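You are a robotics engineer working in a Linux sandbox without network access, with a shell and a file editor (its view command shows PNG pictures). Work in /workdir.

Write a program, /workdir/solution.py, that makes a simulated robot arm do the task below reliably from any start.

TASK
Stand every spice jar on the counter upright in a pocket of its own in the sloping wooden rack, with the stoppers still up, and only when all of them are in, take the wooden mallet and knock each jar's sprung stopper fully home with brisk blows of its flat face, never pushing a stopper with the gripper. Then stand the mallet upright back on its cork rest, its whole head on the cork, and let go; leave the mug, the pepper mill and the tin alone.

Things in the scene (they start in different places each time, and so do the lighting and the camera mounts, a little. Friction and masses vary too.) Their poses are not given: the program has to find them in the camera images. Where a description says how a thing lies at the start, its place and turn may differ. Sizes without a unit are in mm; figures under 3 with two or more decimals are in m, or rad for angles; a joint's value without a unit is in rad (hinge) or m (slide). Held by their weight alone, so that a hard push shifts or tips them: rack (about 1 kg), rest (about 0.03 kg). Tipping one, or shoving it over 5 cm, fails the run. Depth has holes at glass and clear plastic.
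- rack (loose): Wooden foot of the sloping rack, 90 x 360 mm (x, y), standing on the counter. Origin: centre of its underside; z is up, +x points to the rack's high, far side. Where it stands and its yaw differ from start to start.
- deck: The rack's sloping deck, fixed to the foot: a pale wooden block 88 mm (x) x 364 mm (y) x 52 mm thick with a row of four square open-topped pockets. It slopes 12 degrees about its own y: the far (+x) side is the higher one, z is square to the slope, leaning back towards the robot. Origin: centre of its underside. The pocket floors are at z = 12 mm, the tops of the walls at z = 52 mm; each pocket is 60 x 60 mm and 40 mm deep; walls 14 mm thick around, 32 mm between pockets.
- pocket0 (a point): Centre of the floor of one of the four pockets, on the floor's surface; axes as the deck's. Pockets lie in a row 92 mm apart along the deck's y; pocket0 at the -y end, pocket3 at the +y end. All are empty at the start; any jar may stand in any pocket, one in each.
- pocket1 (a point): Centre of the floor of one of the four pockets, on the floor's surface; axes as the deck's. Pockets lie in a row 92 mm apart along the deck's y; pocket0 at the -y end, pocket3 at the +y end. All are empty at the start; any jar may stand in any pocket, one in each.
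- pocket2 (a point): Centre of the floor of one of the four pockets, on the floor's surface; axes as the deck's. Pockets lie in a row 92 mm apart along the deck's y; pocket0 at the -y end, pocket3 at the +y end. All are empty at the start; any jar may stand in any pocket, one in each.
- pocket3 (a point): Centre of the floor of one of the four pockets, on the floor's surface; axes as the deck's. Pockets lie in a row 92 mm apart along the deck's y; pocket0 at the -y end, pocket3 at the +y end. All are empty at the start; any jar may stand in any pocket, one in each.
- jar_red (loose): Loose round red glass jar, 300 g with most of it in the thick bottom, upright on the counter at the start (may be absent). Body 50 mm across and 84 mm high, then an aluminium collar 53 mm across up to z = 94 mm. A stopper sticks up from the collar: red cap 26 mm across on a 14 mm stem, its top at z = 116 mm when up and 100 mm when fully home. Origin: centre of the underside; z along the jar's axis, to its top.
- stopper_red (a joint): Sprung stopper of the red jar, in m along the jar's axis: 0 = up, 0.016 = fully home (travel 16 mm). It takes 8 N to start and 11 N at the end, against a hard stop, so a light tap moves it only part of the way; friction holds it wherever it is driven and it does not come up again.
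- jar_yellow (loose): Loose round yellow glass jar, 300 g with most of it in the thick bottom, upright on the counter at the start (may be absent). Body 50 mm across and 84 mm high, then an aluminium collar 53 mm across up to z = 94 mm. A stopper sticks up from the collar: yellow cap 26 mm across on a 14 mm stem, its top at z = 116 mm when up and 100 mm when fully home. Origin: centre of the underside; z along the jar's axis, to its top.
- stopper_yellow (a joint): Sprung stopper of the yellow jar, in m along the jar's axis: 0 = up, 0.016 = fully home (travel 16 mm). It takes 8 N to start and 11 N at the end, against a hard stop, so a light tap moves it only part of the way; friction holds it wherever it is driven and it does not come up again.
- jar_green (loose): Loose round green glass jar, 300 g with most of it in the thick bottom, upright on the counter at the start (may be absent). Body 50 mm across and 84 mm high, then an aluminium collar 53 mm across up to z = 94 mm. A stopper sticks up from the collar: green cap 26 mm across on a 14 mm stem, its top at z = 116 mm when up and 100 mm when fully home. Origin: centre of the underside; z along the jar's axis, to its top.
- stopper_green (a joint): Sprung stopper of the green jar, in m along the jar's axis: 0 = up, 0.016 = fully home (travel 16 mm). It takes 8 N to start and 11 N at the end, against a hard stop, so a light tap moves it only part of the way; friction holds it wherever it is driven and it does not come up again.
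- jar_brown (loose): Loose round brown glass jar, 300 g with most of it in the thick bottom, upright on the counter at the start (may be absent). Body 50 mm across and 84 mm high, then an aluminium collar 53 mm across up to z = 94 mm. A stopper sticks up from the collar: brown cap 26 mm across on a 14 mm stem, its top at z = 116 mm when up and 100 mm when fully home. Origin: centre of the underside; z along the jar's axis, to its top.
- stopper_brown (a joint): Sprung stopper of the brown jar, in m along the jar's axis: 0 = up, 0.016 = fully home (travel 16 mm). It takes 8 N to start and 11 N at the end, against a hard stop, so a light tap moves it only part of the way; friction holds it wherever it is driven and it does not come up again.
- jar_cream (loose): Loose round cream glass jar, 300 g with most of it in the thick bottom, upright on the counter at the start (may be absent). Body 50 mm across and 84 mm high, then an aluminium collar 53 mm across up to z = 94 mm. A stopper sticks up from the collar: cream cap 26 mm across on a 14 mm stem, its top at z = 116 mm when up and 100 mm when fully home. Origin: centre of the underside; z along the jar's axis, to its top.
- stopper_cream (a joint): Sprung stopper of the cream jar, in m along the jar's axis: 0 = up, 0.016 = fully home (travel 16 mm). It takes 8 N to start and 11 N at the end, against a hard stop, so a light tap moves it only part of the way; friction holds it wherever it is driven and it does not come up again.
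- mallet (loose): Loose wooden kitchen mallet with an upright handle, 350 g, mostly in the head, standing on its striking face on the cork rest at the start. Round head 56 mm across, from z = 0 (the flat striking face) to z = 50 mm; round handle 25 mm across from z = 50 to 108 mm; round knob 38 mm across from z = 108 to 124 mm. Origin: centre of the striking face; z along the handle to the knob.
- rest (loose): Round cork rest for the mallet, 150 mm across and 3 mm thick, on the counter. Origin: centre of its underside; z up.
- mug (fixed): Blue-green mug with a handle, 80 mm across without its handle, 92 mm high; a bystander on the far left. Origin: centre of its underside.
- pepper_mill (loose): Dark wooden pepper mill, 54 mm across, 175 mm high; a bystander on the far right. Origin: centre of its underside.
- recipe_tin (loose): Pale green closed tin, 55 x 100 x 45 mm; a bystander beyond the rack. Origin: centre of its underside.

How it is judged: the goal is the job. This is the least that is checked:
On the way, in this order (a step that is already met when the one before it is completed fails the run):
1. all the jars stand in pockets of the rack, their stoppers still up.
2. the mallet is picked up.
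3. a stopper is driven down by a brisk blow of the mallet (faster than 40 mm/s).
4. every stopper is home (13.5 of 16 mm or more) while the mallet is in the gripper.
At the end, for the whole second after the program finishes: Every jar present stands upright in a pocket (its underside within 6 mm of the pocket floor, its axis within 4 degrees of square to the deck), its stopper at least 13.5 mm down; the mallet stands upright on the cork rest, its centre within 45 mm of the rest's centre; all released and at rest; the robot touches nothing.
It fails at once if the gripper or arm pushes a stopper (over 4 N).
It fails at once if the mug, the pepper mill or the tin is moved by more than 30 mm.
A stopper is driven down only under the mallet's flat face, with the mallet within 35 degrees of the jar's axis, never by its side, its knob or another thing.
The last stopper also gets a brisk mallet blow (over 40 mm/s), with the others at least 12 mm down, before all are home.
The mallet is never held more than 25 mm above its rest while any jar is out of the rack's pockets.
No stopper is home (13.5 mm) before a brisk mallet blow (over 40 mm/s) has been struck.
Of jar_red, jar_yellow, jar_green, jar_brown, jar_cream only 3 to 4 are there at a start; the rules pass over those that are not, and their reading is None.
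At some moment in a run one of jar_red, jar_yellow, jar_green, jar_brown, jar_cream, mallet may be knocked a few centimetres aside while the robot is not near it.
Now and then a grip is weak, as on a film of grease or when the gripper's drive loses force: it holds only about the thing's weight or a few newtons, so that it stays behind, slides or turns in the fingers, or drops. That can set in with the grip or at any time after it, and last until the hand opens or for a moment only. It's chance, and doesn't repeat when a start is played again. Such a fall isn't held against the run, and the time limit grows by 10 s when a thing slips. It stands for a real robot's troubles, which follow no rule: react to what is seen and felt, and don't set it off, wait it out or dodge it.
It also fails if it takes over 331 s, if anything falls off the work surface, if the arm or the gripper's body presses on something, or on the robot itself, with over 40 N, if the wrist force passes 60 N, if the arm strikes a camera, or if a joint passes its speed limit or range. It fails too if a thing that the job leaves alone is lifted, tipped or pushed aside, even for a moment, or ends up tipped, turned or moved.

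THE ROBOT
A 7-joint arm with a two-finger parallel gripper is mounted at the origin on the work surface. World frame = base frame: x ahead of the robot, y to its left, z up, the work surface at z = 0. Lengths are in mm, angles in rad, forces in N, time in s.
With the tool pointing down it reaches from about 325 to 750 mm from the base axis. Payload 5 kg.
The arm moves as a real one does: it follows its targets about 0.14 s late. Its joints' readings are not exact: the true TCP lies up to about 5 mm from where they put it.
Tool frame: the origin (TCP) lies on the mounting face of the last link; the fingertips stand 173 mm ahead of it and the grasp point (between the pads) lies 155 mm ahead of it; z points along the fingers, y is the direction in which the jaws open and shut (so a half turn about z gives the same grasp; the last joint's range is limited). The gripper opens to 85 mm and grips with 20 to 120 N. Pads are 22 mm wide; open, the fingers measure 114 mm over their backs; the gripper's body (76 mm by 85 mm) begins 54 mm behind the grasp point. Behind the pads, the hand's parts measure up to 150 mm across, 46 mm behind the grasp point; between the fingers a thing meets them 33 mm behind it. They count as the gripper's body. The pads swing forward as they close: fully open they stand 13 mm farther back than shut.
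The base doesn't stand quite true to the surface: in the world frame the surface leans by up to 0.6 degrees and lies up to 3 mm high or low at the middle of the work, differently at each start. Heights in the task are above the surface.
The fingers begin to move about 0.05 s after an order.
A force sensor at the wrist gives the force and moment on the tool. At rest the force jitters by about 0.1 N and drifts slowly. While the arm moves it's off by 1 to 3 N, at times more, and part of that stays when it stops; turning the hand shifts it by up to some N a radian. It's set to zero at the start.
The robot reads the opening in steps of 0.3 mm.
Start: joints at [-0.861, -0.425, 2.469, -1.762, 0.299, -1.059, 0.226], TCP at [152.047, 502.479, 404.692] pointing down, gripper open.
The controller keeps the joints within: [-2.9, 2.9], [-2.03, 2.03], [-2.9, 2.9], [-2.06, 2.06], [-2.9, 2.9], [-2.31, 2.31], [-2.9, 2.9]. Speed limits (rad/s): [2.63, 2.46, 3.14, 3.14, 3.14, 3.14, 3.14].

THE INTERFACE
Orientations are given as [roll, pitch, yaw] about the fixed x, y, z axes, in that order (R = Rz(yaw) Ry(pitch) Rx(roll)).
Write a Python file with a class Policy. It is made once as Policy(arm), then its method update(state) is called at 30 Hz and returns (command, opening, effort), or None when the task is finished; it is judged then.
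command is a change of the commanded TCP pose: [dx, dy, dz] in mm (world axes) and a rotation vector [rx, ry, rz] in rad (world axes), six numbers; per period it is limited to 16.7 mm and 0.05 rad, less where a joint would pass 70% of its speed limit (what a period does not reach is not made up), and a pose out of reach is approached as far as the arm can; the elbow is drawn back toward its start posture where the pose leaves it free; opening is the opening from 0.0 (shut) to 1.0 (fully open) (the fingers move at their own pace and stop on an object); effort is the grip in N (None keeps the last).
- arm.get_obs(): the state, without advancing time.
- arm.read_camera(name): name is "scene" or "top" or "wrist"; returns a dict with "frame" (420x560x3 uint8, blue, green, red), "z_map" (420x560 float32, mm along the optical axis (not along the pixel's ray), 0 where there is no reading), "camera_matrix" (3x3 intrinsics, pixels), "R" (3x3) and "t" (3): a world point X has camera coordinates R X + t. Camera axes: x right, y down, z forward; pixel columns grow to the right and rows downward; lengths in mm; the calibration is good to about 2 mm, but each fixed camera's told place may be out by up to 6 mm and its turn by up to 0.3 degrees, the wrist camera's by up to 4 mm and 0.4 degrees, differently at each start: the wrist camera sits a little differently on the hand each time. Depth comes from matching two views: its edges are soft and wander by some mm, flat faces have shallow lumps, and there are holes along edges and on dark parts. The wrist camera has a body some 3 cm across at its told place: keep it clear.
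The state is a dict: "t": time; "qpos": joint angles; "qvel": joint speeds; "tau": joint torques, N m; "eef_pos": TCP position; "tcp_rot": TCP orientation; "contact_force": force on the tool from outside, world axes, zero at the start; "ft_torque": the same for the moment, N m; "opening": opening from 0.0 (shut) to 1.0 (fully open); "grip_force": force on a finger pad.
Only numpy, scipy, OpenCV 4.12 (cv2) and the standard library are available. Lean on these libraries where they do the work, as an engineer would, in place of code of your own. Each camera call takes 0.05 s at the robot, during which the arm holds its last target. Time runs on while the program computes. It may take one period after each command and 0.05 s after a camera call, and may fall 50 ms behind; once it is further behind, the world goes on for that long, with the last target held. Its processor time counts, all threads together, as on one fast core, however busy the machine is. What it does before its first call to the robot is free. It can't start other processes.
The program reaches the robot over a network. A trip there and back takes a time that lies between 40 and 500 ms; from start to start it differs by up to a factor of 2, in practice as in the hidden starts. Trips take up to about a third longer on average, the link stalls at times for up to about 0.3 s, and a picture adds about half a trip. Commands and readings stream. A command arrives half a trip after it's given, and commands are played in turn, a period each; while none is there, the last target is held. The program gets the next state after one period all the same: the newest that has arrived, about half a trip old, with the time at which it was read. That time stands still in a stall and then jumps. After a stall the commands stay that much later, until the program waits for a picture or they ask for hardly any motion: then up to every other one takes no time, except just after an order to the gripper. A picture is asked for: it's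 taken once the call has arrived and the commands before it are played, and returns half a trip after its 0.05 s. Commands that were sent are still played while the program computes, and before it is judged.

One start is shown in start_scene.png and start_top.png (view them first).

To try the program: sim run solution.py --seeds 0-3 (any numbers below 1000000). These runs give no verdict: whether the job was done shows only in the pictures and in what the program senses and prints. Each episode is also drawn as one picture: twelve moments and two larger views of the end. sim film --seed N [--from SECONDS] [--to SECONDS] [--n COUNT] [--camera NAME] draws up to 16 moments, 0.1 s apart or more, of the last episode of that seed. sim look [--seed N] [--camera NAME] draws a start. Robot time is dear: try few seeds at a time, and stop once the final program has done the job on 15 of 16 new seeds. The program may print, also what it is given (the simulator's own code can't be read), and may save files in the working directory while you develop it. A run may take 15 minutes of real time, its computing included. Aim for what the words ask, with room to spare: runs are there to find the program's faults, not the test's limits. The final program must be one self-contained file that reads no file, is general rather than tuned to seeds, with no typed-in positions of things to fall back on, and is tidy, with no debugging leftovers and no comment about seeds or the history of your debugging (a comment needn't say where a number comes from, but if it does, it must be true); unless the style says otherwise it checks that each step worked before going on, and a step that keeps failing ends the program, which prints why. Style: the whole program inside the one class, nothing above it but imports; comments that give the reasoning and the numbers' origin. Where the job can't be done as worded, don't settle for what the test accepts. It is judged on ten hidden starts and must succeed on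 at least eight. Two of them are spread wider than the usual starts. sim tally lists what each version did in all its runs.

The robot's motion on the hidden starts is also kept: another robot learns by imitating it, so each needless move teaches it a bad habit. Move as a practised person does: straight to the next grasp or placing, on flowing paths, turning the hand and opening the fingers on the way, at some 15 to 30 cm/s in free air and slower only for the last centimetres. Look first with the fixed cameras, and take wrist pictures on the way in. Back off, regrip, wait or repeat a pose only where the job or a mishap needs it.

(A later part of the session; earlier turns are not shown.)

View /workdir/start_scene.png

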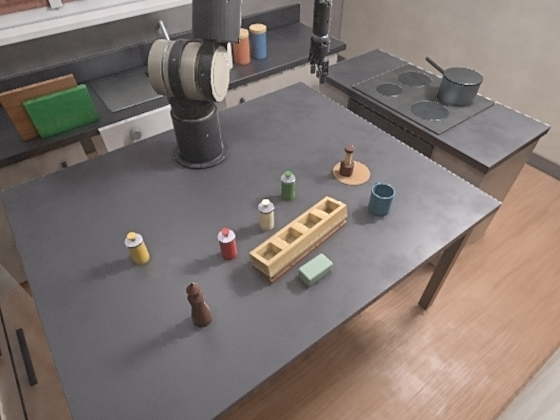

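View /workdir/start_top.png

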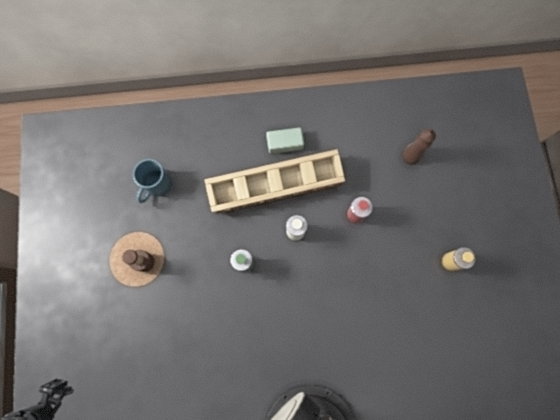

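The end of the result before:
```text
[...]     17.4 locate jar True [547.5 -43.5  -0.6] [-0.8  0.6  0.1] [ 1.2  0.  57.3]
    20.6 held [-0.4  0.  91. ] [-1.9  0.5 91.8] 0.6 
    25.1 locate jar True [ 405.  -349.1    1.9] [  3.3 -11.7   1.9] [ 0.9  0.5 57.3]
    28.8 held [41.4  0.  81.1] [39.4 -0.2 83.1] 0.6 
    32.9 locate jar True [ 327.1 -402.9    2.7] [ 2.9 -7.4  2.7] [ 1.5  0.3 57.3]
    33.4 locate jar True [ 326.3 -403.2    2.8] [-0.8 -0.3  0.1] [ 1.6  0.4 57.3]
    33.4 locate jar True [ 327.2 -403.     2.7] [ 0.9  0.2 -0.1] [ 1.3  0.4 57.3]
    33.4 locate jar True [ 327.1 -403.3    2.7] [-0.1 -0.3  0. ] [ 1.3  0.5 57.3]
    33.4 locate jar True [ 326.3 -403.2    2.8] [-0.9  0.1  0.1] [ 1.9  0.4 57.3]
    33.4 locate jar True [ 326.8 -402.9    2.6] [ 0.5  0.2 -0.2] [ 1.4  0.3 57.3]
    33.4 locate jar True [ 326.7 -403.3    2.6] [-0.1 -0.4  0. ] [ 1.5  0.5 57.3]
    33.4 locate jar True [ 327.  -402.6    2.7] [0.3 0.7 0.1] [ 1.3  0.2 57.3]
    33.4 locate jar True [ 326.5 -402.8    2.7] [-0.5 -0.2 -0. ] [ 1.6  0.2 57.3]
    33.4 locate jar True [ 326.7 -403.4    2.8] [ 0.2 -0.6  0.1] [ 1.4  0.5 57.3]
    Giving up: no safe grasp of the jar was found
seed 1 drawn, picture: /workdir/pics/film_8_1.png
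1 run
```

```bash
cd /workdir/dev; python3 tr.py 4885 10.2 11.2 14.5 15.4 18.6 19.3
```

```text
10.22 rack_jar/pick/wait [550.7 -40.5  90.4] [0.6 0.6 1.2] F [-0.1 -0.1  0.1] o 62 74.0 g 0 q4 -1.77
10.26 rack_jar/pick/wait [550.7 -40.5  90.4] [0.5 0.5 1. ] F [0. 0. 0.] o 58 73.4 g 0 q4 -1.77
10.29 rack_jar/pick/wait [550.7 -40.5  90.4] [0.4 0.5 0.8] F [ 0.2 -0.1 -0.1] o 56 70.1 g 0 q4 -1.77
10.32 rack_jar/pick/wait [550.7 -40.5  90.4] [0.3 0.4 0.7] F [-0.  -0.1 -0.1] o 54 65.9 g 0 q4 -1.77
10.36 rack_jar/pick/wait [550.7 -40.5  90.4] [0.3 0.4 0.6] F [-0.1  0.  -0.1] o 53 62.0 g 0 q4 -1.77
10.39 rack_jar/pick/wait [550.7 -40.5  90.4] [0.3 0.4 0.5] F [-0.2  0.  -0.2] o 51 58.1 g 0 q4 -1.77
10.43 rack_jar/pick/wait [550.7 -40.5  90.4] [0.3 0.4 0.5] F [-0.1  0.1  0. ] o 49 55.7 g 0 q4 -1.77
10.46 rack_jar/pick/wait [550.7 -40.5  90.4] [0.3 0.4 0.5] F [-0.2  0.1 -0. ] o 47 53.9 g 0 q4 -1.77
10.49 rack_jar/pick/wait [550.7 -40.5  90.4] [0.3 0.4 0.5] F [-1.1  1.   9.6] o 45 52.1 g 8 q4 -1.77
10.53 rack_jar/pick/wait [550.7 -40.5  90.4] [0.3 0.4 0.5] F [-2.2  0.8 20.1] o 44 51.8 g 18 q4 -1.77
10.56 t/put_down/travel/follow [550.7 -40.5  90.5] [0.3 0.4 0.4] F [-2.2  0.7 19.5] o 44 51.8 g 18 q4 -1.77
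10.59 t/put_down/travel/follow [550.7 -40.5  90.9] [0.3 0.4 0. ] F [-2.3  0.6 19.6] o 44 51.8 g 18 q4 -1.77
10.62 t/put_down/travel/follow [550.7 -40.5  91.6] [ 0.3  0.4 -0.8] F [-2.2  0.6 19.6] o 44 51.8 g 18 q4 -1.77
10.66 t/put_down/travel/follow [550.7 -40.5  93. ] [ 0.3  0.4 -2.1] F [-2.2  0.7 19.7] o 44 51.8 g 18 q4 -1.77
10.69 t/put_down/travel/follow [550.7 -40.5  95. ] [ 0.3  0.4 -4.2] F [ 0.2 -0.1  1.5] o 44 51.8 g 22 q4 -1.77
10.72 t/put_down/travel/follow [550.7 -40.5  97.9] [ 0.3  0.4 -7.1] F [ 0.  -0.1  0.1] o 44 51.8 g 22 q4 -1.77
10.76 t/put_down/travel/follow [550.7 -40.5 101.6] [  0.2   0.4 -10.8] F [-0.3 -0.1 -1.2] o 44 52.1 g 12 q4 -1.77
10.79 t/put_down/travel/follow [550.7 -40.5 106.2] [  0.2   0.4 -15.2] F [ 0.4  0.8 -0.8] o 44 52.1 g 9 q4 -1.77
10.82 t/put_down/travel/follow [550.7 -40.5 111.6] [ -0.3   0.2 -20.2] F [ 0.   1.1 -1. ] o 44 52.1 g 9 q4 -1.77
10.86 t/put_down/travel/follow [550.7 -40.5 117.7] [ -1.   -0.2 -25.3] F [-0.2  1.2 -1.1] o 44 52.1 g 9 q4 -1.77
10.89 t/put_down/travel/follow [550.7 -40.5 124.2] [ -1.7  -0.8 -30.1] F [-0.3  0.7 -1.6] o 44 52.1 g 8 q4 -1.77
10.93 t/put_down/travel/follow [550.7 -40.5 130.6] [ -2.2  -1.5 -34. ] F [-0.2  0.3 -1.5] o 44 52.1 g 8 q4 -1.77
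10.96 t/put_down/travel/follow [550.7 -40.5 136.8] [ -2.4  -1.9 -36.8] F [-0.5  0.6 -0.5] o 44 52.1 g 7 q4 -1.77
10.99 t/put_down/travel/follow [551.  -40.3 142.7] [ -2.6  -2.3 -38.2] F [-0.2 -0.1 -0.9] o 44 52.1 g 4 q4 -1.77
11.03 t/put_down/travel/follow [552.8 -38.8 147.7] [ -4.   -3.7 -37.9] F [-1.  -0.4 -0.4] o 44 50.6 g 0 q4 -1.77
11.06 rack_jar/recover/wait [552.8 -38.8 147.7] [ -3.6  -3.4 -31.9] F [-1.4 -0.   0.1] o 74 45.5 g 0 q4 -1.76
11.09 rack_jar/recover/wait [552.8 -38.8 147.7] [ -3.1  -3.  -25.5] F [-1.  -0.7  0.2] o 74 43.7 g 0 q4 -1.76
11.12 rack_jar/recover/wait [552.8 -38.8 147.7] [ -2.5  -2.5 -18.8] F [-0.4 -0.  -0.3] o 74 43.7 g 0 q4 -1.76
11.16 rack_jar/recover/wait [552.8 -38.8 147.7] [ -1.5  -1.6 -12.2] F [-0.5 -0.3  0.2] o 74 44.0 g 0 q4 -1.75
11.19 rack_jar/recover/wait [552.8 -38.8 147.7] [-0.2 -0.4 -6.2] F [-0.8  0.3  1.8] o 74 48.2 g 0 q4 -1.75
14.53 rack_jar/pick/wait [550.1 -42.   90.4] [0.6 0.6 1.1] F [-0.5  0.2 -0.2] o 58 73.4 g 0 q4 -1.74
14.56 rack_jar/pick/wait [550.1 -42.   90.4] [0.5 0.6 0.9] F [-0.3  0.3 -0.3] o 56 70.1 g 0 q4 -1.74
14.59 rack_jar/pick/wait [550.1 -42.   90.4] [0.4 0.5 0.8] F [-0.2  0.2 -0.3] o 54 65.9 g 0 q4 -1.74
14.62 rack_jar/pick/wait [550.1 -42.   90.4] [0.4 0.5 0.7] F [-0.2  0.2 -0.2] o 53 62.0 g 0 q4 -1.74
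14.66 rack_jar/pick/wait [550.1 -42.   90.4] [0.3 0.4 0.6] F [-0.2  0.2 -0.2] o 51 58.1 g 0 q4 -1.74
14.69 rack_jar/pick/wait [550.1 -42.   90.4] [0.3 0.4 0.5] F [-0.2  0.  -0.2] o 49 55.7 g 0 q4 -1.74
14.72 rack_jar/pick/wait [550.1 -42.   90.4] [0.3 0.4 0.5] F [-0.2  0.2 -0.1] o 47 53.9 g 0 q4 -1.74
14.76 rack_jar/pick/wait [550.1 -42.   90.4] [0.3 0.4 0.5] F [-1.5  2.6  9.3] o 45 52.1 g 8 q4 -1.74
14.79 rack_jar/pick/wait [550.1 -42.   90.4] [0.3 0.4 0.5] F [-2.1  2.8 19.6] o 44 51.8 g 18 q4 -1.74
14.82 t/put_down/travel/follow [550.1 -42.   90.6] [0.3 0.4 0.4] F [-2.3  2.9 19.1] o 44 51.8 g 18 q4 -1.74
14.86 t/put_down/travel/follow [550.1 -42.   90.9] [0.3 0.4 0. ] F [-2.2  2.9 19.2] o 44 51.8 g 18 q4 -1.74
14.89 t/put_down/travel/follow [550.1 -42.   91.7] [ 0.3  0.4 -0.7] F [-2.3  2.9 19. ] o 44 51.8 g 18 q4 -1.74
14.93 t/put_down/travel/follow [550.1 -42.   93. ] [ 0.3  0.4 -2.1] F [-2.3  2.8 19.2] o 44 51.8 g 18 q4 -1.74
14.96 t/put_down/travel/follow [550.1 -42.   95.1] [ 0.3  0.4 -4.2] F [0.5 0.7 0. ] o 44 51.8 g 23 q4 -1.74
14.99 t/put_down/travel/follow [550.1 -42.   98. ] [ 0.3  0.4 -7. ] F [-0.3  0.6 -0.9] o 44 51.8 g 22 q4 -1.74
15.03 t/put_down/travel/follow [550.1 -42.  101.7] [  0.3   0.4 -10.8] F [-0.4 -0.  -1.8] o 44 51.8 g 22 q4 -1.74
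15.06 t/put_down/travel/follow [550.1 -42.  106.3] [  0.2   0.4 -15.2] F [ 0.7  0.  -1.1] o 44 52.1 g 11 q4 -1.74
15.09 t/put_down/travel/follow [550.1 -42.  111.7] [ -0.4   0.3 -20.2] F [ 0.3  0.3 -1. ] o 44 52.1 g 11 q4 -1.74
15.12 t/put_down/travel/follow [550.1 -42.  117.8] [ -1.   -0.1 -25.3] F [-0.2  0.5 -1.3] o 44 52.1 g 10 q4 -1.74
15.16 t/put_down/travel/follow [550.1 -42.  124.2] [ -1.7  -0.7 -30.1] F [-0.4  0.4 -1.7] o 44 52.1 g 10 q4 -1.74
15.19 t/put_down/travel/follow [550.1 -42.  130.7] [ -2.2  -1.4 -34. ] F [-0.6  0.1 -2.4] o 44 52.1 g 10 q4 -1.74
15.22 t/put_down/travel/follow [550.1 -42.  136.9] [ -2.4  -1.8 -36.8] F [-0.5  0.3 -2.2] o 44 52.1 g 8 q4 -1.74
15.26 t/put_down/travel/follow [550.4 -41.8 142.6] [ -2.6  -2.3 -38.1] F [-0.5  0.8 -1.7] o 44 52.1 g 5 q4 -1.74
15.29 t/put_down/travel/follow [552.1 -40.4 147.6] [ -3.9  -3.6 -37.8] F [-0.8  0.2 -1. ] o 44 50.3 g 0 q4 -1.73
15.32 rack_jar/recover/wait [552.1 -40.4 147.6] [ -3.5  -3.4 -31.8] F [-0.1 -0.2 -1.2] o 74 45.2 g 0 q4 -1.73
15.36 rack_jar/recover/wait [552.1 -40.4 147.6] [ -3.   -3.  -25.3] F [ 0.2 -0.6 -0.2] o 74 43.7 g 0 q4 -1.73
15.39 rack_jar/recover/wait [552.1 -40.4 147.6] [ -2.4  -2.4 -18.6] F [-0.  -0.4  0.4] o 74 43.7 g 0 q4 -1.73
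18.62 ack_jar/pick/settle/wait [549.4 -43.5  90.4] [0.9 0.9 2.7] F [ 0.   0.3 -0. ] o 74 74.0 g 0 q4 -1.75
18.65 ack_jar/pick/settle/wait [549.4 -43.5  90.4] [0.8 0.9 2.3] F [-0.1  0.1 -0.1] o 74 74.0 g 0 q4 -1.75
18.68 rack_jar/pick/wait [549.4 -43.5  90.4] [0.8 0.9 2. ] F [-0.  -0.1  0.1] o 70 74.0 g 0 q4 -1.75
18.72 rack_jar/pick/wait [549.4 -43.5  90.4] [0.7 0.8 1.7] F [-0.1 -0.2 -0. ] o 66 74.0 g 0 q4 -1.75
18.75 rack_jar/pick/wait [549.4 -43.5  90.4] [0.7 0.7 1.4] F [-0.1 -0.2  0.2] o 62 74.0 g 0 q4 -1.75
18.78 rack_jar/pick/wait [549.4 -43.5  90.4] [0.6 0.6 1.2] F [-0.4  0.1 -0.1] o 58 73.4 g 0 q4 -1.75
18.82 rack_jar/pick/wait [549.4 -43.5  90.4] [0.5 0.6 0.9] F [-0.1 -0.1 -0.3] o 56 70.1 g 0 q4 -1.75
18.85 rack_jar/pick/wait [549.4 -43.5  90.4] [0.4 0.5 0.8] F [ 0.1  0.1 -0. ] o 54 65.9 g 0 q4 -1.75
18.88 rack_jar/pick/wait [549.4 -43.5  90.4] [0.4 0.5 0.7] F [-0.1 -0.1 -0.1] o 53 62.0 g 0 q4 -1.75
18.92 rack_jar/pick/wait [549.4 -43.5  90.4] [0.3 0.5 0.6] F [-0.1 -0.2 -0.1] o 51 58.1 g 0 q4 -1.75
18.95 rack_jar/pick/wait [549.4 -43.5  90.4] [0.3 0.4 0.5] F [ 0.  -0.1 -0.2] o 49 55.7 g 0 q4 -1.75
18.98 rack_jar/pick/wait [549.4 -43.5  90.4] [0.3 0.4 0.5] F [-0.1 -0.1 -0.1] o 47 53.9 g 0 q4 -1.75
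19.02 rack_jar/pick/wait [549.4 -43.5  90.4] [0.3 0.4 0.5] F [-1.5  2.   9.5] o 45 52.1 g 8 q4 -1.75
19.05 rack_jar/pick/wait [549.4 -43.5  90.4] [0.3 0.4 0.5] F [-2.1  2.8 19.7] o 44 51.8 g 18 q4 -1.75
19.08 t/put_down/travel/follow [549.4 -43.5  90.5] [0.3 0.4 0.4] F [-2.3  2.8 19.2] o 44 51.8 g 18 q4 -1.75
19.12 t/put_down/travel/follow [549.4 -43.5  90.9] [0.3 0.4 0. ] F [-2.4  2.7 19.2] o 44 51.8 g 18 q4 -1.75
19.15 t/put_down/travel/follow [549.4 -43.5  91.6] [ 0.3  0.4 -0.7] F [-2.3  2.6 19.3] o 44 51.8 g 18 q4 -1.75
19.18 t/put_down/travel/follow [549.4 -43.5  93. ] [ 0.3  0.4 -2.1] F [-2.4  2.6 19.3] o 44 51.8 g 18 q4 -1.75
19.22 t/put_down/travel/follow [549.4 -43.5  95.1] [ 0.3  0.4 -4.1] F [-2.2  2.5 19.2] o 44 51.8 g 18 q4 -1.75
19.25 t/put_down/travel/follow [549.4 -43.5  97.9] [ 0.3  0.4 -7. ] F [-2.3  2.3 18.5] o 44 51.8 g 18 q4 -1.75
19.28 t/put_down/travel/follow [549.4 -43.5 101.7] [  0.3   0.4 -10.7] F [-2.2  1.4 13.3] o 44 51.8 g 18 q4 -1.75
```

```bash
cd /workdir; cat > dev/ed.py <<'E'
s=open('/workdir/solution.py').read()
def rep(a,b):
    global s
    assert s.count(a)==1,(s.count(a),a)
    s=s.replace(a,b)
def between(a,b,new):
    global s
    i=s.index(a);j=s.index(b,i);s=s[:i]+new+s[j:]
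def save():open('/workdir/solution.py','w').write(s)
E
PYTHONPATH=dev python3 - <<'E'
from ed import *
rep("(0.5 if self._stands(thing) else 1.2)","(0.7 if self._stands(thing) else 1.2)")
rep("cost += 4 * lean + 0.8 * np.abs(spin) if","cost += 3 * lean + 6 * lean ** 2 + 0.6 * np.abs(spin) if")
between("    def _recover","    # -------",'''    def _recover(self, thing, reason):
        """Opens the hand and, unless the thing has only stayed behind, seeks where it fell."""
        print(f"The {thing.kind.name} {reason} at {self.state['t']:.1f} s; going for it again.")
        self.held, self.opening = None, thing.kind.ready
        yield from self._wait(0.2)
        hand = self._measured_pose()[0]
        if np.linalg.norm(hand - self._grip_point(thing)) < 70:
            self.exit = self.UP, max(0.0, thing.base[2] + thing.kind.height + 25 - self.pos[2])
        else:
            thing.base, thing.axis = np.r_[hand[:2], 0.0], self.UP
            yield from self._search(thing)

''')
save()
E
sim run dev/wrap.py --seeds 1
```

```text
seed 1: stopped at 94.98 s: the program stopped with an error, or used up its computing time (94.98 s, 0.06 s of it while the program computed)
  peaks (forces smoothed over 0.04 s; joint_speed as a share of its limit): {'wrist_N': 32.39, 'joint_speed': 0.28}
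  printed:
    Traceback (most recent call last):
      File "/workdir/dev/wrap.py", line 19, in update
        r=super().update(st)
      File "<string>", line 98, in update
      File "<string>", line 119, in _job
      File "<string>", line 153, in _use_mallet
      File "<string>", line 190, in _approach
      File "<string>", line 534, in _look
      File "<string>", line 479, in _view
      File "/workdir/dev/wrap.py", line 9, in read_camera
        k=s.a.read_camera(n);pickle.dump(('pic',n,k,s.p.state),s.f);s.f.flush();return k
                             ~~~~~~~~~~~^^^^^^^^^^^^^^^^^^^^^^^^^^^
    OSError: [Errno 27] File too large
    /workdir/data/r218720_6195.pkl
    2.5 locate jar True [376.3 200.2   1.5] [ 5.3 -9.4  1.5] [ 1.   0.5 57.3]
    6.0 held [20.3  0.  88.7] [18.  -0.3 89.9] 0.7 
    9.0 locate jar True [549.1 -40.6  -0.6] [ -0.9 -11.4  -0.6] [ 1.   0.1 57.3]
    12.2 held [-1.5 -0.  91. ] [-3.2 -0.2 91.8] 0.8 
    16.6 locate jar True [ 404.5 -349.6    2. ] [  1.6 -12.6   2. ] [ 1.2  0.9 57.3]
    20.3 held [40.7 -0.  81.4] [39.2  0.1 83.3] 0.2 
    24.5 locate jar True [ 327.2 -402.9    2.6] [ 2.5 -5.4  2.6] [ 1.3  0.3 57.3]
    28.4 held [50.6  0.  75.6] [47.3  0.7 78.6] 0.9 
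    29.7 held [47.3  0.7 78.6] [47.1  0.5 78.6] 0.4 
    31.0 held [47.1  0.5 78.6] [51.   2.  74.7] 5.2 
    33.2 held [51.   2.  74.7] [62.8  1.2 63.6] 7.8 
    33.9 held [62.8  1.2 63.6] [63.2  1.2 63.2] 0.3 
    37.0 locate jar True [ 537.5 -208.8   -0.5] [-2.5  1.2 -0.6] [ 1.1  0.1 57.3]
    40.2 held [-0.4 -0.  91. ] [-0.4 -0.  91.8] 0.2 
    44.9 locate mallet True [545.  422.8   1.8] [ 6.2 -6.8  1.8] [ 1.2  0.3 57.3]
    48.6 racked 3 False 0.0 [ -6.4 -23.5   1.5] 0.4 held [ -2.4  -1.  113.6] [  1.8   0.4 -57.3]
    49.2 racked 3 False 0.0 [ -6.4 -23.5   1.5] 0.4 held [ -1.9  -0.7 113.6] [  1.4   0.1 -57.3]
    49.6 racked 3 True 0.22 [-5.2  5.3  0.4] 1.4 held [ -2.3  -1.  113.6] [  1.6   0.4 -57.3]
    51.9 racked 3 True 13.04 [-5.8  4.4  0.1] 0.4 held [ -2.2  -0.9 113.7] [  1.7   0.2 -57.3]
    54.3 racked 3 True 13.24 [-5.8  5.   0.2] 0.0 held [ -1.7  -0.7 113.7] [  1.4   0.3 -57.3]
    56.7 racked 3 True 13.22 [-5.3  4.4  0.1] 0.3 held [ -2.   -0.9 113.6] [  1.6   0.4 -57.3]
    61.0 locate mallet True [570.3 427.9   1.5] [0.7 1.  0.2] [ 1.1  0.5 57.3]
    64.4 racked 3 True 13.1 [-5.3  6.2  0. ] 0.4 held [ -0.4  -0.8 113.6] [  0.9   0.4 -57.3]
    66.8 racked 3 True 13.99 [-5.9  4.7  0.2] 0.4 held [ -0.7  -0.9 113.6] [  1.1   0.3 -57.3]
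    69.2 racked 3 True 13.91 [-6.   4.4  0.3] 0.5 held [ -0.7  -0.6 113.7] [  1.2   0.3 -57.3]
    71.5 racked 3 True 13.84 [-5.3  4.6  0.1] 0.1 held [ -1.   -0.5 113.5] [  1.2   0.2 -57.3]
    75.8 locate mallet True [570.7 428.2   1.5] [1.3 1.4 0.1] [ 1.1  0.4 57.3]
    The mallet slipped from the fingers at 78.1 s; going for it again.
    79.1 locate mallet True [574.4 419.5   1.3] [-0.8 32.   1.3] [ 1.3  0.2 57.3]
    80.1 locate mallet True [574.2 419.4   1.4] [-0.1 -0.2  0.1] [ 1.2  0.1 57.3]
    83.4 racked 3 True 13.57 [-4.7  6.2 -0.1] 0.4 held [  0.7   0.5 113.5] [  0.5  -0.2 -57.3]
    85.8 racked 3 True 14.03 [-5.6  5.1  0.1] 0.0 held [  0.5  -0.  113.5] [  0.6   0.  -57.3]
    88.2 racked 3 True 14.04 [-5.8  5.   0.1] 0.2 held [  1.    0.  113.6] [  0.3  -0.1 -57.3]
    90.6 racked 3 True 14.2 [-5.8  5.4  0.2] 0.2 held [  0.6   0.5 113.5] [  0.6  -0.3 -57.3]
seed 1 drawn, picture: /workdir/pics/film_9_1.png
1 run
```

```bash
cd /workdir/dev; python3 tr.py 6195 28.4 29.6 50.2 51.3 65.3 66.2| cut -c1-130; python3 - <<'E'
from lib import *
L,P=load('../data/r218720_6195.pkl')
ims=[]
for n,k,o in P:
    if 20<o['t']<21 or 28<o['t']<32 or 40<o['t']<41 or 48<o['t']<52.5:
        im=k['frame'].copy();cv2.putText(im,'%.1f'%o['t'],(5,20),0,.7,(0,255,255),2);ims.append(im)
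sheet(ims,'../pics/a.png',3)
E
```

View /workdir/pics/a.png

```text
28.52 n_pocket/put_down/follow [ 662.6 -158.1  188.7] [-1.3 -1.1 -0.6] F [ 0.2 -0.1 -2.5] o 44 51.2 g 37 q4 -1.34
28.55 n_pocket/put_down/follow [ 662.8 -157.9  188. ] [-1.2 -0.9  0.5] F [ 0.  -0.1 -2.7] o 44 51.2 g 37 q4 -1.34
28.58 n_pocket/put_down/follow [ 663.1 -157.6  186.8] [-1.  -0.9  2.3] F [ 0.2 -0.1 -2.6] o 44 51.2 g 37 q4 -1.34
28.62 n_pocket/put_down/follow [ 663.5 -157.2  185. ] [-1.1 -1.   4.7] F [-0.   0.1 -2.5] o 44 51.2 g 37 q4 -1.34
28.65 n_pocket/put_down/follow [ 664.  -156.6  182.9] [-1.3 -1.2  7.4] F [-0.1 -0.1 -2.1] o 44 51.2 g 37 q4 -1.34
28.68 n_pocket/put_down/follow [ 664.6 -156.1  180.3] [-1.6 -1.4 10.2] F [ 0.1  0.4 -2.4] o 44 51.2 g 37 q4 -1.34
28.72 n_pocket/put_down/follow [ 665.1 -155.6  177.6] [-2.1 -1.6 12.9] F [-0.1  0.1 -2. ] o 44 51.2 g 37 q4 -1.34
28.75 n_pocket/put_down/follow [ 665.7 -155.3  174.8] [-2.5 -1.6 15.3] F [-0.3  0.1 -1.8] o 44 51.2 g 37 q4 -1.34
28.78 n_pocket/put_down/follow [ 666.3 -155.2  171.9] [-2.5 -1.4 17.3] F [ 0.4  0.2 -1.4] o 44 51.2 g 37 q4 -1.34
28.82 n_pocket/put_down/follow [ 666.8 -155.1  169. ] [-2.4 -1.  18.7] F [ 0.3  0.3 -1.8] o 44 51.2 g 37 q4 -1.34
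28.85 n_pocket/put_down/follow [ 667.4 -154.9  166.1] [-2.4 -0.6 19.4] F [ 0.3 -0.  -1.7] o 44 51.2 g 37 q4 -1.34
28.88 n_pocket/put_down/follow [ 668.  -154.8  163.2] [-2.5 -0.2 19.6] F [ 0.5 -0.1 -1.3] o 44 51.2 g 37 q4 -1.34
28.92 n_pocket/put_down/follow [ 668.6 -154.7  160.2] [-2.7  0.1 19.5] F [-0.2  0.1 -2.2] o 44 51.2 g 37 q4 -1.34
28.95 n_pocket/put_down/follow [ 669.1 -154.6  157.3] [-3.   0.2 19.2] F [-0.2  0.5 -2.3] o 44 51.2 g 37 q4 -1.34
28.98 n_pocket/put_down/follow [ 669.7 -154.5  154.3] [-3.3 -0.  18.9] F [-0.1  0.4 -2.4] o 44 51.2 g 37 q4 -1.34
29.02 n_pocket/put_down/follow [ 670.3 -154.3  151.4] [-3.5 -0.4 18.7] F [ 0.4  0.1 -2.7] o 44 51.2 g 37 q4 -1.33
29.05 n_pocket/put_down/follow [ 670.8 -154.2  148.5] [-3.7 -0.7 18.5] F [ 0.5  0.3 -2.9] o 44 51.2 g 37 q4 -1.33
29.08 n_pocket/put_down/follow [ 669.2 -154.8  156.3] [-1.6 -0.6  7.8] F [-6.2 -9.3 27.2] o 44 51.2 g 39 q4 -1.33
29.12 n_pocket/put_down/follow [ 667.6 -155.5  164.1] [ 0.4 -0.3 -2.9] F [ 0.6  1.3 -4.1] o 44 51.2 g 37 q4 -1.33
29.15 t/put_down/travel/follow [ 667.6 -155.5  164.2] [ 1.  -0.2 -6.2] F [-0.1 -0.6 -2.5] o 44 51.2 g 37 q4 -1.33
29.18 t/put_down/travel/follow [ 667.5 -155.5  164.5] [ 1.6  0.  -9.7] F [ 0.4  0.4 -3. ] o 44 51.2 g 37 q4 -1.33
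29.22 t/put_down/travel/follow [ 667.4 -155.5  165.2] [  1.3  -0.1 -12.6] F [-1.1  0.7 -4.9] o 44 51.2 g 37 q4 -1.33
29.25 t/put_down/travel/follow [ 667.1 -155.5  166.5] [  0.8  -0.3 -14.4] F [ 0.1  0.4 -4.5] o 44 51.2 g 37 q4 -1.33
29.28 t/put_down/travel/follow [ 666.7 -155.6  168.6] [  0.4  -0.6 -15.5] F [-0.4  0.1 -4.1] o 44 51.2 g 37 q4 -1.33
29.32 t/put_down/travel/follow [ 666.2 -155.7  171.4] [  0.4  -0.6 -16.2] F [-0.7 -0.4 -3.5] o 44 51.2 g 37 q4 -1.33
29.35 t/put_down/travel/follow [ 665.5 -155.9  174.8] [  1.1  -0.4 -16.8] F [-0.2 -0.1 -3.1] o 44 51.2 g 37 q4 -1.33
29.38 t/put_down/travel/follow [ 664.8 -156.   178.3] [  2.3   0.1 -17.2] F [-0.2  0.4 -2.7] o 44 51.2 g 37 q4 -1.33
29.42 t/put_down/travel/follow [ 664.2 -156.1  181.8] [  3.3   0.6 -17.4] F [ 0.9  0.5 -2.5] o 44 51.2 g 37 q4 -1.33
29.45 t/put_down/travel/follow [ 663.6 -156.1  184.8] [  4.    0.9 -17.2] F [ 0.5  0.2 -2.4] o 44 51.2 g 37 q4 -1.33
29.48 t/put_down/travel/follow [ 663.3 -156.   187. ] [  4.2   1.1 -16.2] F [ 0.1  0.5 -2.5] o 44 51.2 g 37 q4 -1.33
29.52 t/put_down/travel/follow [ 663.  -156.   188.5] [  4.    1.1 -14.6] F [ 0.4  0.6 -3.1] o 44 51.2 g 37 q4 -1.34
29.55 t/put_down/travel/follow [ 662.9 -155.9  189.3] [  3.6   1.  -12.3] F [ 0.3  0.3 -2.7] o 44 51.2 g 37 q4 -1.34
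29.58 t/put_down/travel/follow [ 662.8 -155.9  189.7] [ 2.9  0.9 -9.6] F [ 0.6 -0.2 -2.8] o 44 51.2 g 37 q4 -1.34
50.21 t/strike_all/blow/follow [596.5 133.6 273.2] [-11.3  21.3  24. ] F [-0.1  0.1 -3.1] o 28 36.5 g 45 q4 -1.69
50.24 t/strike_all/blow/follow [597.3 133.8 268.6] [-9.9 15.5 26.4] F [ 0.2 -0.3 -3.3] o 28 36.5 g 45 q4 -1.69
50.27 t/strike_all/blow/follow [598.  134.  264.4] [-8.2 10.  27.8] F [-0.7 -0.5 -2.6] o 28 36.5 g 45 q4 -1.69
50.31 t/strike_all/blow/follow [598.6 134.2 260.8] [-6.6  5.  28.1] F [ 0.2 -2.  -3.4] o 28 36.5 g 45 q4 -1.69
50.34 t/strike_all/blow/follow [599.1 134.4 257.8] [-5.   1.3 27.4] F [ 0.  -1.1 -3.3] o 28 36.5 g 45 q4 -1.69
50.38 t/strike_all/blow/follow [599.5 134.6 255.3] [-3.7 -1.5 25.7] F [-0.  -1.6 -2.7] o 28 36.5 g 45 q4 -1.69
50.41 t/strike_all/blow/follow [599.9 134.7 253.3] [-2.8 -3.1 23.1] F [ 0.4 -1.8 -2.6] o 28 36.5 g 45 q4 -1.69
50.44 t/strike_all/blow/follow [600.2 134.8 251.6] [-2.3 -3.9 20. ] F [-0.3 -1.4 -3.2] o 28 36.5 g 45 q4 -1.69
50.48 t/strike_all/blow/follow [600.4 134.8 250.3] [-2.1 -3.8 16.6] F [ 0.2 -1.3 -3.2] o 28 36.5 g 45 q4 -1.70
50.51 t/strike_all/blow/follow [600.6 134.9 249.2] [-2.1 -3.2 13.3] F [-0.6 -1.  -4. ] o 28 36.5 g 45 q4 -1.70
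50.54 t/strike_all/blow/follow [600.7 134.9 248.3] [-2.1 -2.4 10.4] F [-1.4 -2.5  4. ] o 28 36.5 g 46 q4 -1.70
50.58 t/strike_all/blow/follow [600.9 135.  247.6] [-2.1 -1.4  8. ] F [-1.8 -1.6  4.5] o 28 36.5 g 46 q4 -1.70
50.61 t/strike_all/blow/follow [600.9 135.  247.1] [-1.9 -0.5  6. ] F [-0.8 -1.8  5.3] o 28 36.5 g 46 q4 -1.70
50.64 t/strike_all/blow/follow [601.  135.  246.8] [-1.7  0.2  4.4] F [-1.7 -1.5  5.3] o 28 36.5 g 46 q4 -1.70
50.67 t/strike_all/blow/follow [601.  135.  246.6] [-1.5  0.8  3.3] F [-1.5 -1.6  5.4] o 28 36.5 g 46 q4 -1.70
50.71 t/strike_all/blow/follow [601.  135.  246.5] [-1.3  1.2  2.5] F [-2.  -1.8  5.7] o 28 36.5 g 46 q4 -1.70
50.74 t/strike_all/blow/follow [601.1 135.  246.5] [-1.1  1.4  2. ] F [-2.  -2.2  6. ] o 28 36.5 g 46 q4 -1.71
50.77 let/strike_all/blow/wait [601.1 135.  246.5] [-0.9  1.6  1.8] F [-2.1 -2.1  6.3] o 28 36.5 g 46 q4 -1.71
50.81 let/strike_all/blow/wait [601.1 135.  246.5] [-0.7  1.6  1.7] F [-2.  -1.9  6.5] o 28 36.5 g 46 q4 -1.71
50.84 let/strike_all/blow/wait [601.1 135.  246.5] [-0.6  1.6  1.6] F [-2.3 -1.9  6.3] o 28 36.5 g 46 q4 -1.71
50.88 ook_beside/travel/follow [601.  135.  246.6] [-0.4  1.7  1.4] F [-2.2 -1.9  6.4] o 28 36.5 g 46 q4 -1.71
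50.91 ook_beside/travel/follow [601.  135.  246.9] [-0.3  1.9  1.1] F [-2.1 -1.9  6.5] o 28 36.5 g 46 q4 -1.71
50.94 ook_beside/travel/follow [600.9 135.  247.6] [-0.2  2.1  0.3] F [-2.1 -1.7  6.5] o 28 36.5 g 46 q4 -1.71
50.98 ook_beside/travel/follow [600.6 134.9 249. ] [ 0.   2.2 -1. ] F [-2.2 -1.8  6.6] o 28 36.5 g 46 q4 -1.71
51.01 ook_beside/travel/follow [600.3 134.8 251. ] [ 0.4  2.4 -3.1] F [-2.1 -1.8  6.4] o 28 36.5 g 46 q4 -1.71
51.04 ook_beside/travel/follow [599.8 134.6 253.9] [ 0.8  2.6 -5.9] F [-2.  -1.4  5.2] o 28 36.5 g 46 q4 -1.71
51.08 ook_beside/travel/follow [599.2 134.4 257.5] [ 1.5  2.6 -9.5] F [-1.4 -0.4  1.3] o 28 36.5 g 46 q4 -1.71
51.11 ook_beside/travel/follow [598.4 134.2 262. ] [  2.3   2.7 -13.9] F [-0.   0.3 -3.8] o 28 36.5 g 45 q4 -1.71
51.14 ook_beside/travel/follow [597.5 133.9 267.2] [  2.7   2.5 -18.8] F [ 0.   0.2 -4.2] o 28 36.5 g 45 q4 -1.71
51.17 ook_beside/travel/follow [596.6 133.6 272.7] [  2.8   2.2 -23.6] F [-0.5  0.5 -4.5] o 28 36.5 g 45 q4 -1.71
51.21 ook_beside/travel/follow [595.6 133.3 278.1] [  3.    1.5 -27.7] F [-0.7  0.2 -5.2] o 28 36.5 g 45 q4 -1.71
51.24 ook_beside/travel/follow [594.8 133.  283.2] [  3.3   0.9 -30.5] F [-0.6 -0.1 -5.7] o 28 36.5 g 45 q4 -1.70
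51.27 ook_beside/travel/follow [594.  132.7 287.7] [  3.6   0.5 -31.6] F [-0.5  0.6 -5.5] o 28 36.5 g 45 q4 -1.70
65.30 t/strike_all/blow/follow [596.5 137.5 249.1] [-2.3 -4.  16.7] F [-0.1  0.1 -3.4] o 28 36.5 g 45 q4 -1.71
65.33 t/strike_all/blow/follow [596.7 137.5 248. ] [-2.2 -3.7 13.2] F [ 0.3 -0.6 -4.4] o 28 36.5 g 45 q4 -1.72
65.37 t/strike_all/blow/follow [596.9 137.5 247.2] [-2.1 -3.2 10. ] F [-0.1 -0.8 -4.8] o 28 36.5 g 45 q4 -1.72
65.40 t/strike_all/blow/follow [597.  137.6 246.5] [-2.1 -2.6  7.1] F [ 0.3 -0.1 -4.6] o 28 36.5 g 45 q4 -1.72
65.43 t/strike_all/blow/follow [597.1 137.6 246. ] [-2.1 -1.9  4.8] F [-0.2 -0.  -4.3] o 28 36.5 g 45 q4 -1.72
65.47 t/strike_all/blow/follow [597.1 137.6 245.7] [-1.9 -1.3  3. ] F [-0.4  0.2 -4.9] o 28 36.5 g 45 q4 -1.72
65.50 t/strike_all/blow/follow [597.2 137.6 245.6] [-1.8 -0.6  1.8] F [-0.6  0.  -4.2] o 28 36.5 g 45 q4 -1.72
65.53 t/strike_all/blow/follow [597.2 137.6 245.5] [-1.5 -0.2  1.1] F [-2.9 -1.5  6. ] o 28 36.5 g 46 q4 -1.72
65.57 t/strike_all/blow/follow [597.2 137.6 245.4] [-1.2  0.1  0.8] F [-2.9 -1.6  5.9] o 28 36.5 g 46 q4 -1.72
65.60 let/strike_all/blow/wait [597.2 137.6 245.4] [-0.8  0.4  0.8] F [-2.7 -1.6  5.7] o 28 36.5 g 46 q4 -1.72
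65.63 let/strike_all/blow/wait [597.2 137.6 245.4] [-0.6  0.6  1. ] F [-1.  -0.6 -0.9] o 28 36.5 g 46 q4 -1.72
65.67 let/strike_all/blow/wait [597.2 137.6 245.4] [-0.5  0.7  1.1] F [-0.1  0.2 -3.5] o 28 36.5 g 45 q4 -1.72
65.70 ook_beside/travel/follow [597.2 137.6 245.6] [-0.4  0.8  1.1] F [-0.1  0.4 -3.4] o 28 36.5 g 45 q4 -1.72
65.73 ook_beside/travel/follow [597.1 137.6 245.9] [-0.2  0.9  1. ] F [-0.3  0.1 -3.3] o 28 36.5 g 45 q4 -1.72
65.77 ook_beside/travel/follow [597.  137.6 246.6] [-0.1  0.8  0.3] F [-0.6 -0.1 -3.3] o 28 36.5 g 45 q4 -1.72
65.80 ook_beside/travel/follow [596.7 137.5 247.9] [ 0.2  0.9 -1. ] F [-0.3 -0.2 -3.5] o 28 36.5 g 45 q4 -1.72
65.83 ook_beside/travel/follow [596.3 137.4 250. ] [ 0.6  0.9 -3. ] F [-0.6 -0.1 -3.4] o 28 36.5 g 45 q4 -1.72
65.87 ook_beside/travel/follow [595.8 137.3 252.8] [ 1.2  1.  -5.8] F [-0.6 -0.2 -3.5] o 28 36.5 g 45 q4 -1.72
65.90 ook_beside/travel/follow [595.1 137.1 256.5] [ 1.9  1.2 -9.5] F [-0.4 -0.3 -3.6] o 28 36.5 g 45 q4 -1.72
65.93 ook_beside/travel/follow [594.3 136.9 261. ] [  2.6   1.3 -14. ] F [ 0.  -0.  -3.7] o 28 36.5 g 45 q4 -1.72
65.97 ook_beside/travel/follow [593.3 136.6 266.1] [  3.1   1.1 -19. ] F [ 0.1  0.4 -4.1] o 28 36.5 g 45 q4 -1.72
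66.00 ook_beside/travel/follow [592.3 136.4 271.6] [  3.4   0.6 -23.7] F [-0.2 -0.3 -4.2] o 28 36.5 g 45 q4 -1.72
66.03 ook_beside/travel/follow [591.3 136.1 277. ] [  3.8  -0.2 -27.7] F [-0.6 -0.9 -5. ] o 28 36.5 g 45 q4 -1.72
66.07 ook_beside/travel/follow [590.4 135.8 282. ] [  4.1  -0.7 -30.4] F [-0.8 -0.6 -4.5] o 28 36.5 g 45 q4 -1.72
66.10 ook_beside/travel/follow [589.5 135.6 286.4] [  4.4  -1.1 -31.5] F [-1.  -0.9 -4.6] o 28 36.5 g 45 q4 -1.72
66.13 ook_beside/travel/follow [588.8 135.4 290.1] [  4.5  -1.2 -31. ] F [-0.7 -0.6 -4.8] o 28 36.5 g 45 q4 -1.72
66.17 ook_beside/travel/follow [588.3 135.3 293.3] [  4.5  -1.1 -29.1] F [-0.9 -0.4 -4.5] o 28 36.5 g 45 q4 -1.71
66.20 ook_beside/travel/follow [588.  134.1 295.6] [  4.    0.3 -26.1] F [-0.9 -0.3 -4.5] o 28 36.5 g 45 q4 -1.71
```

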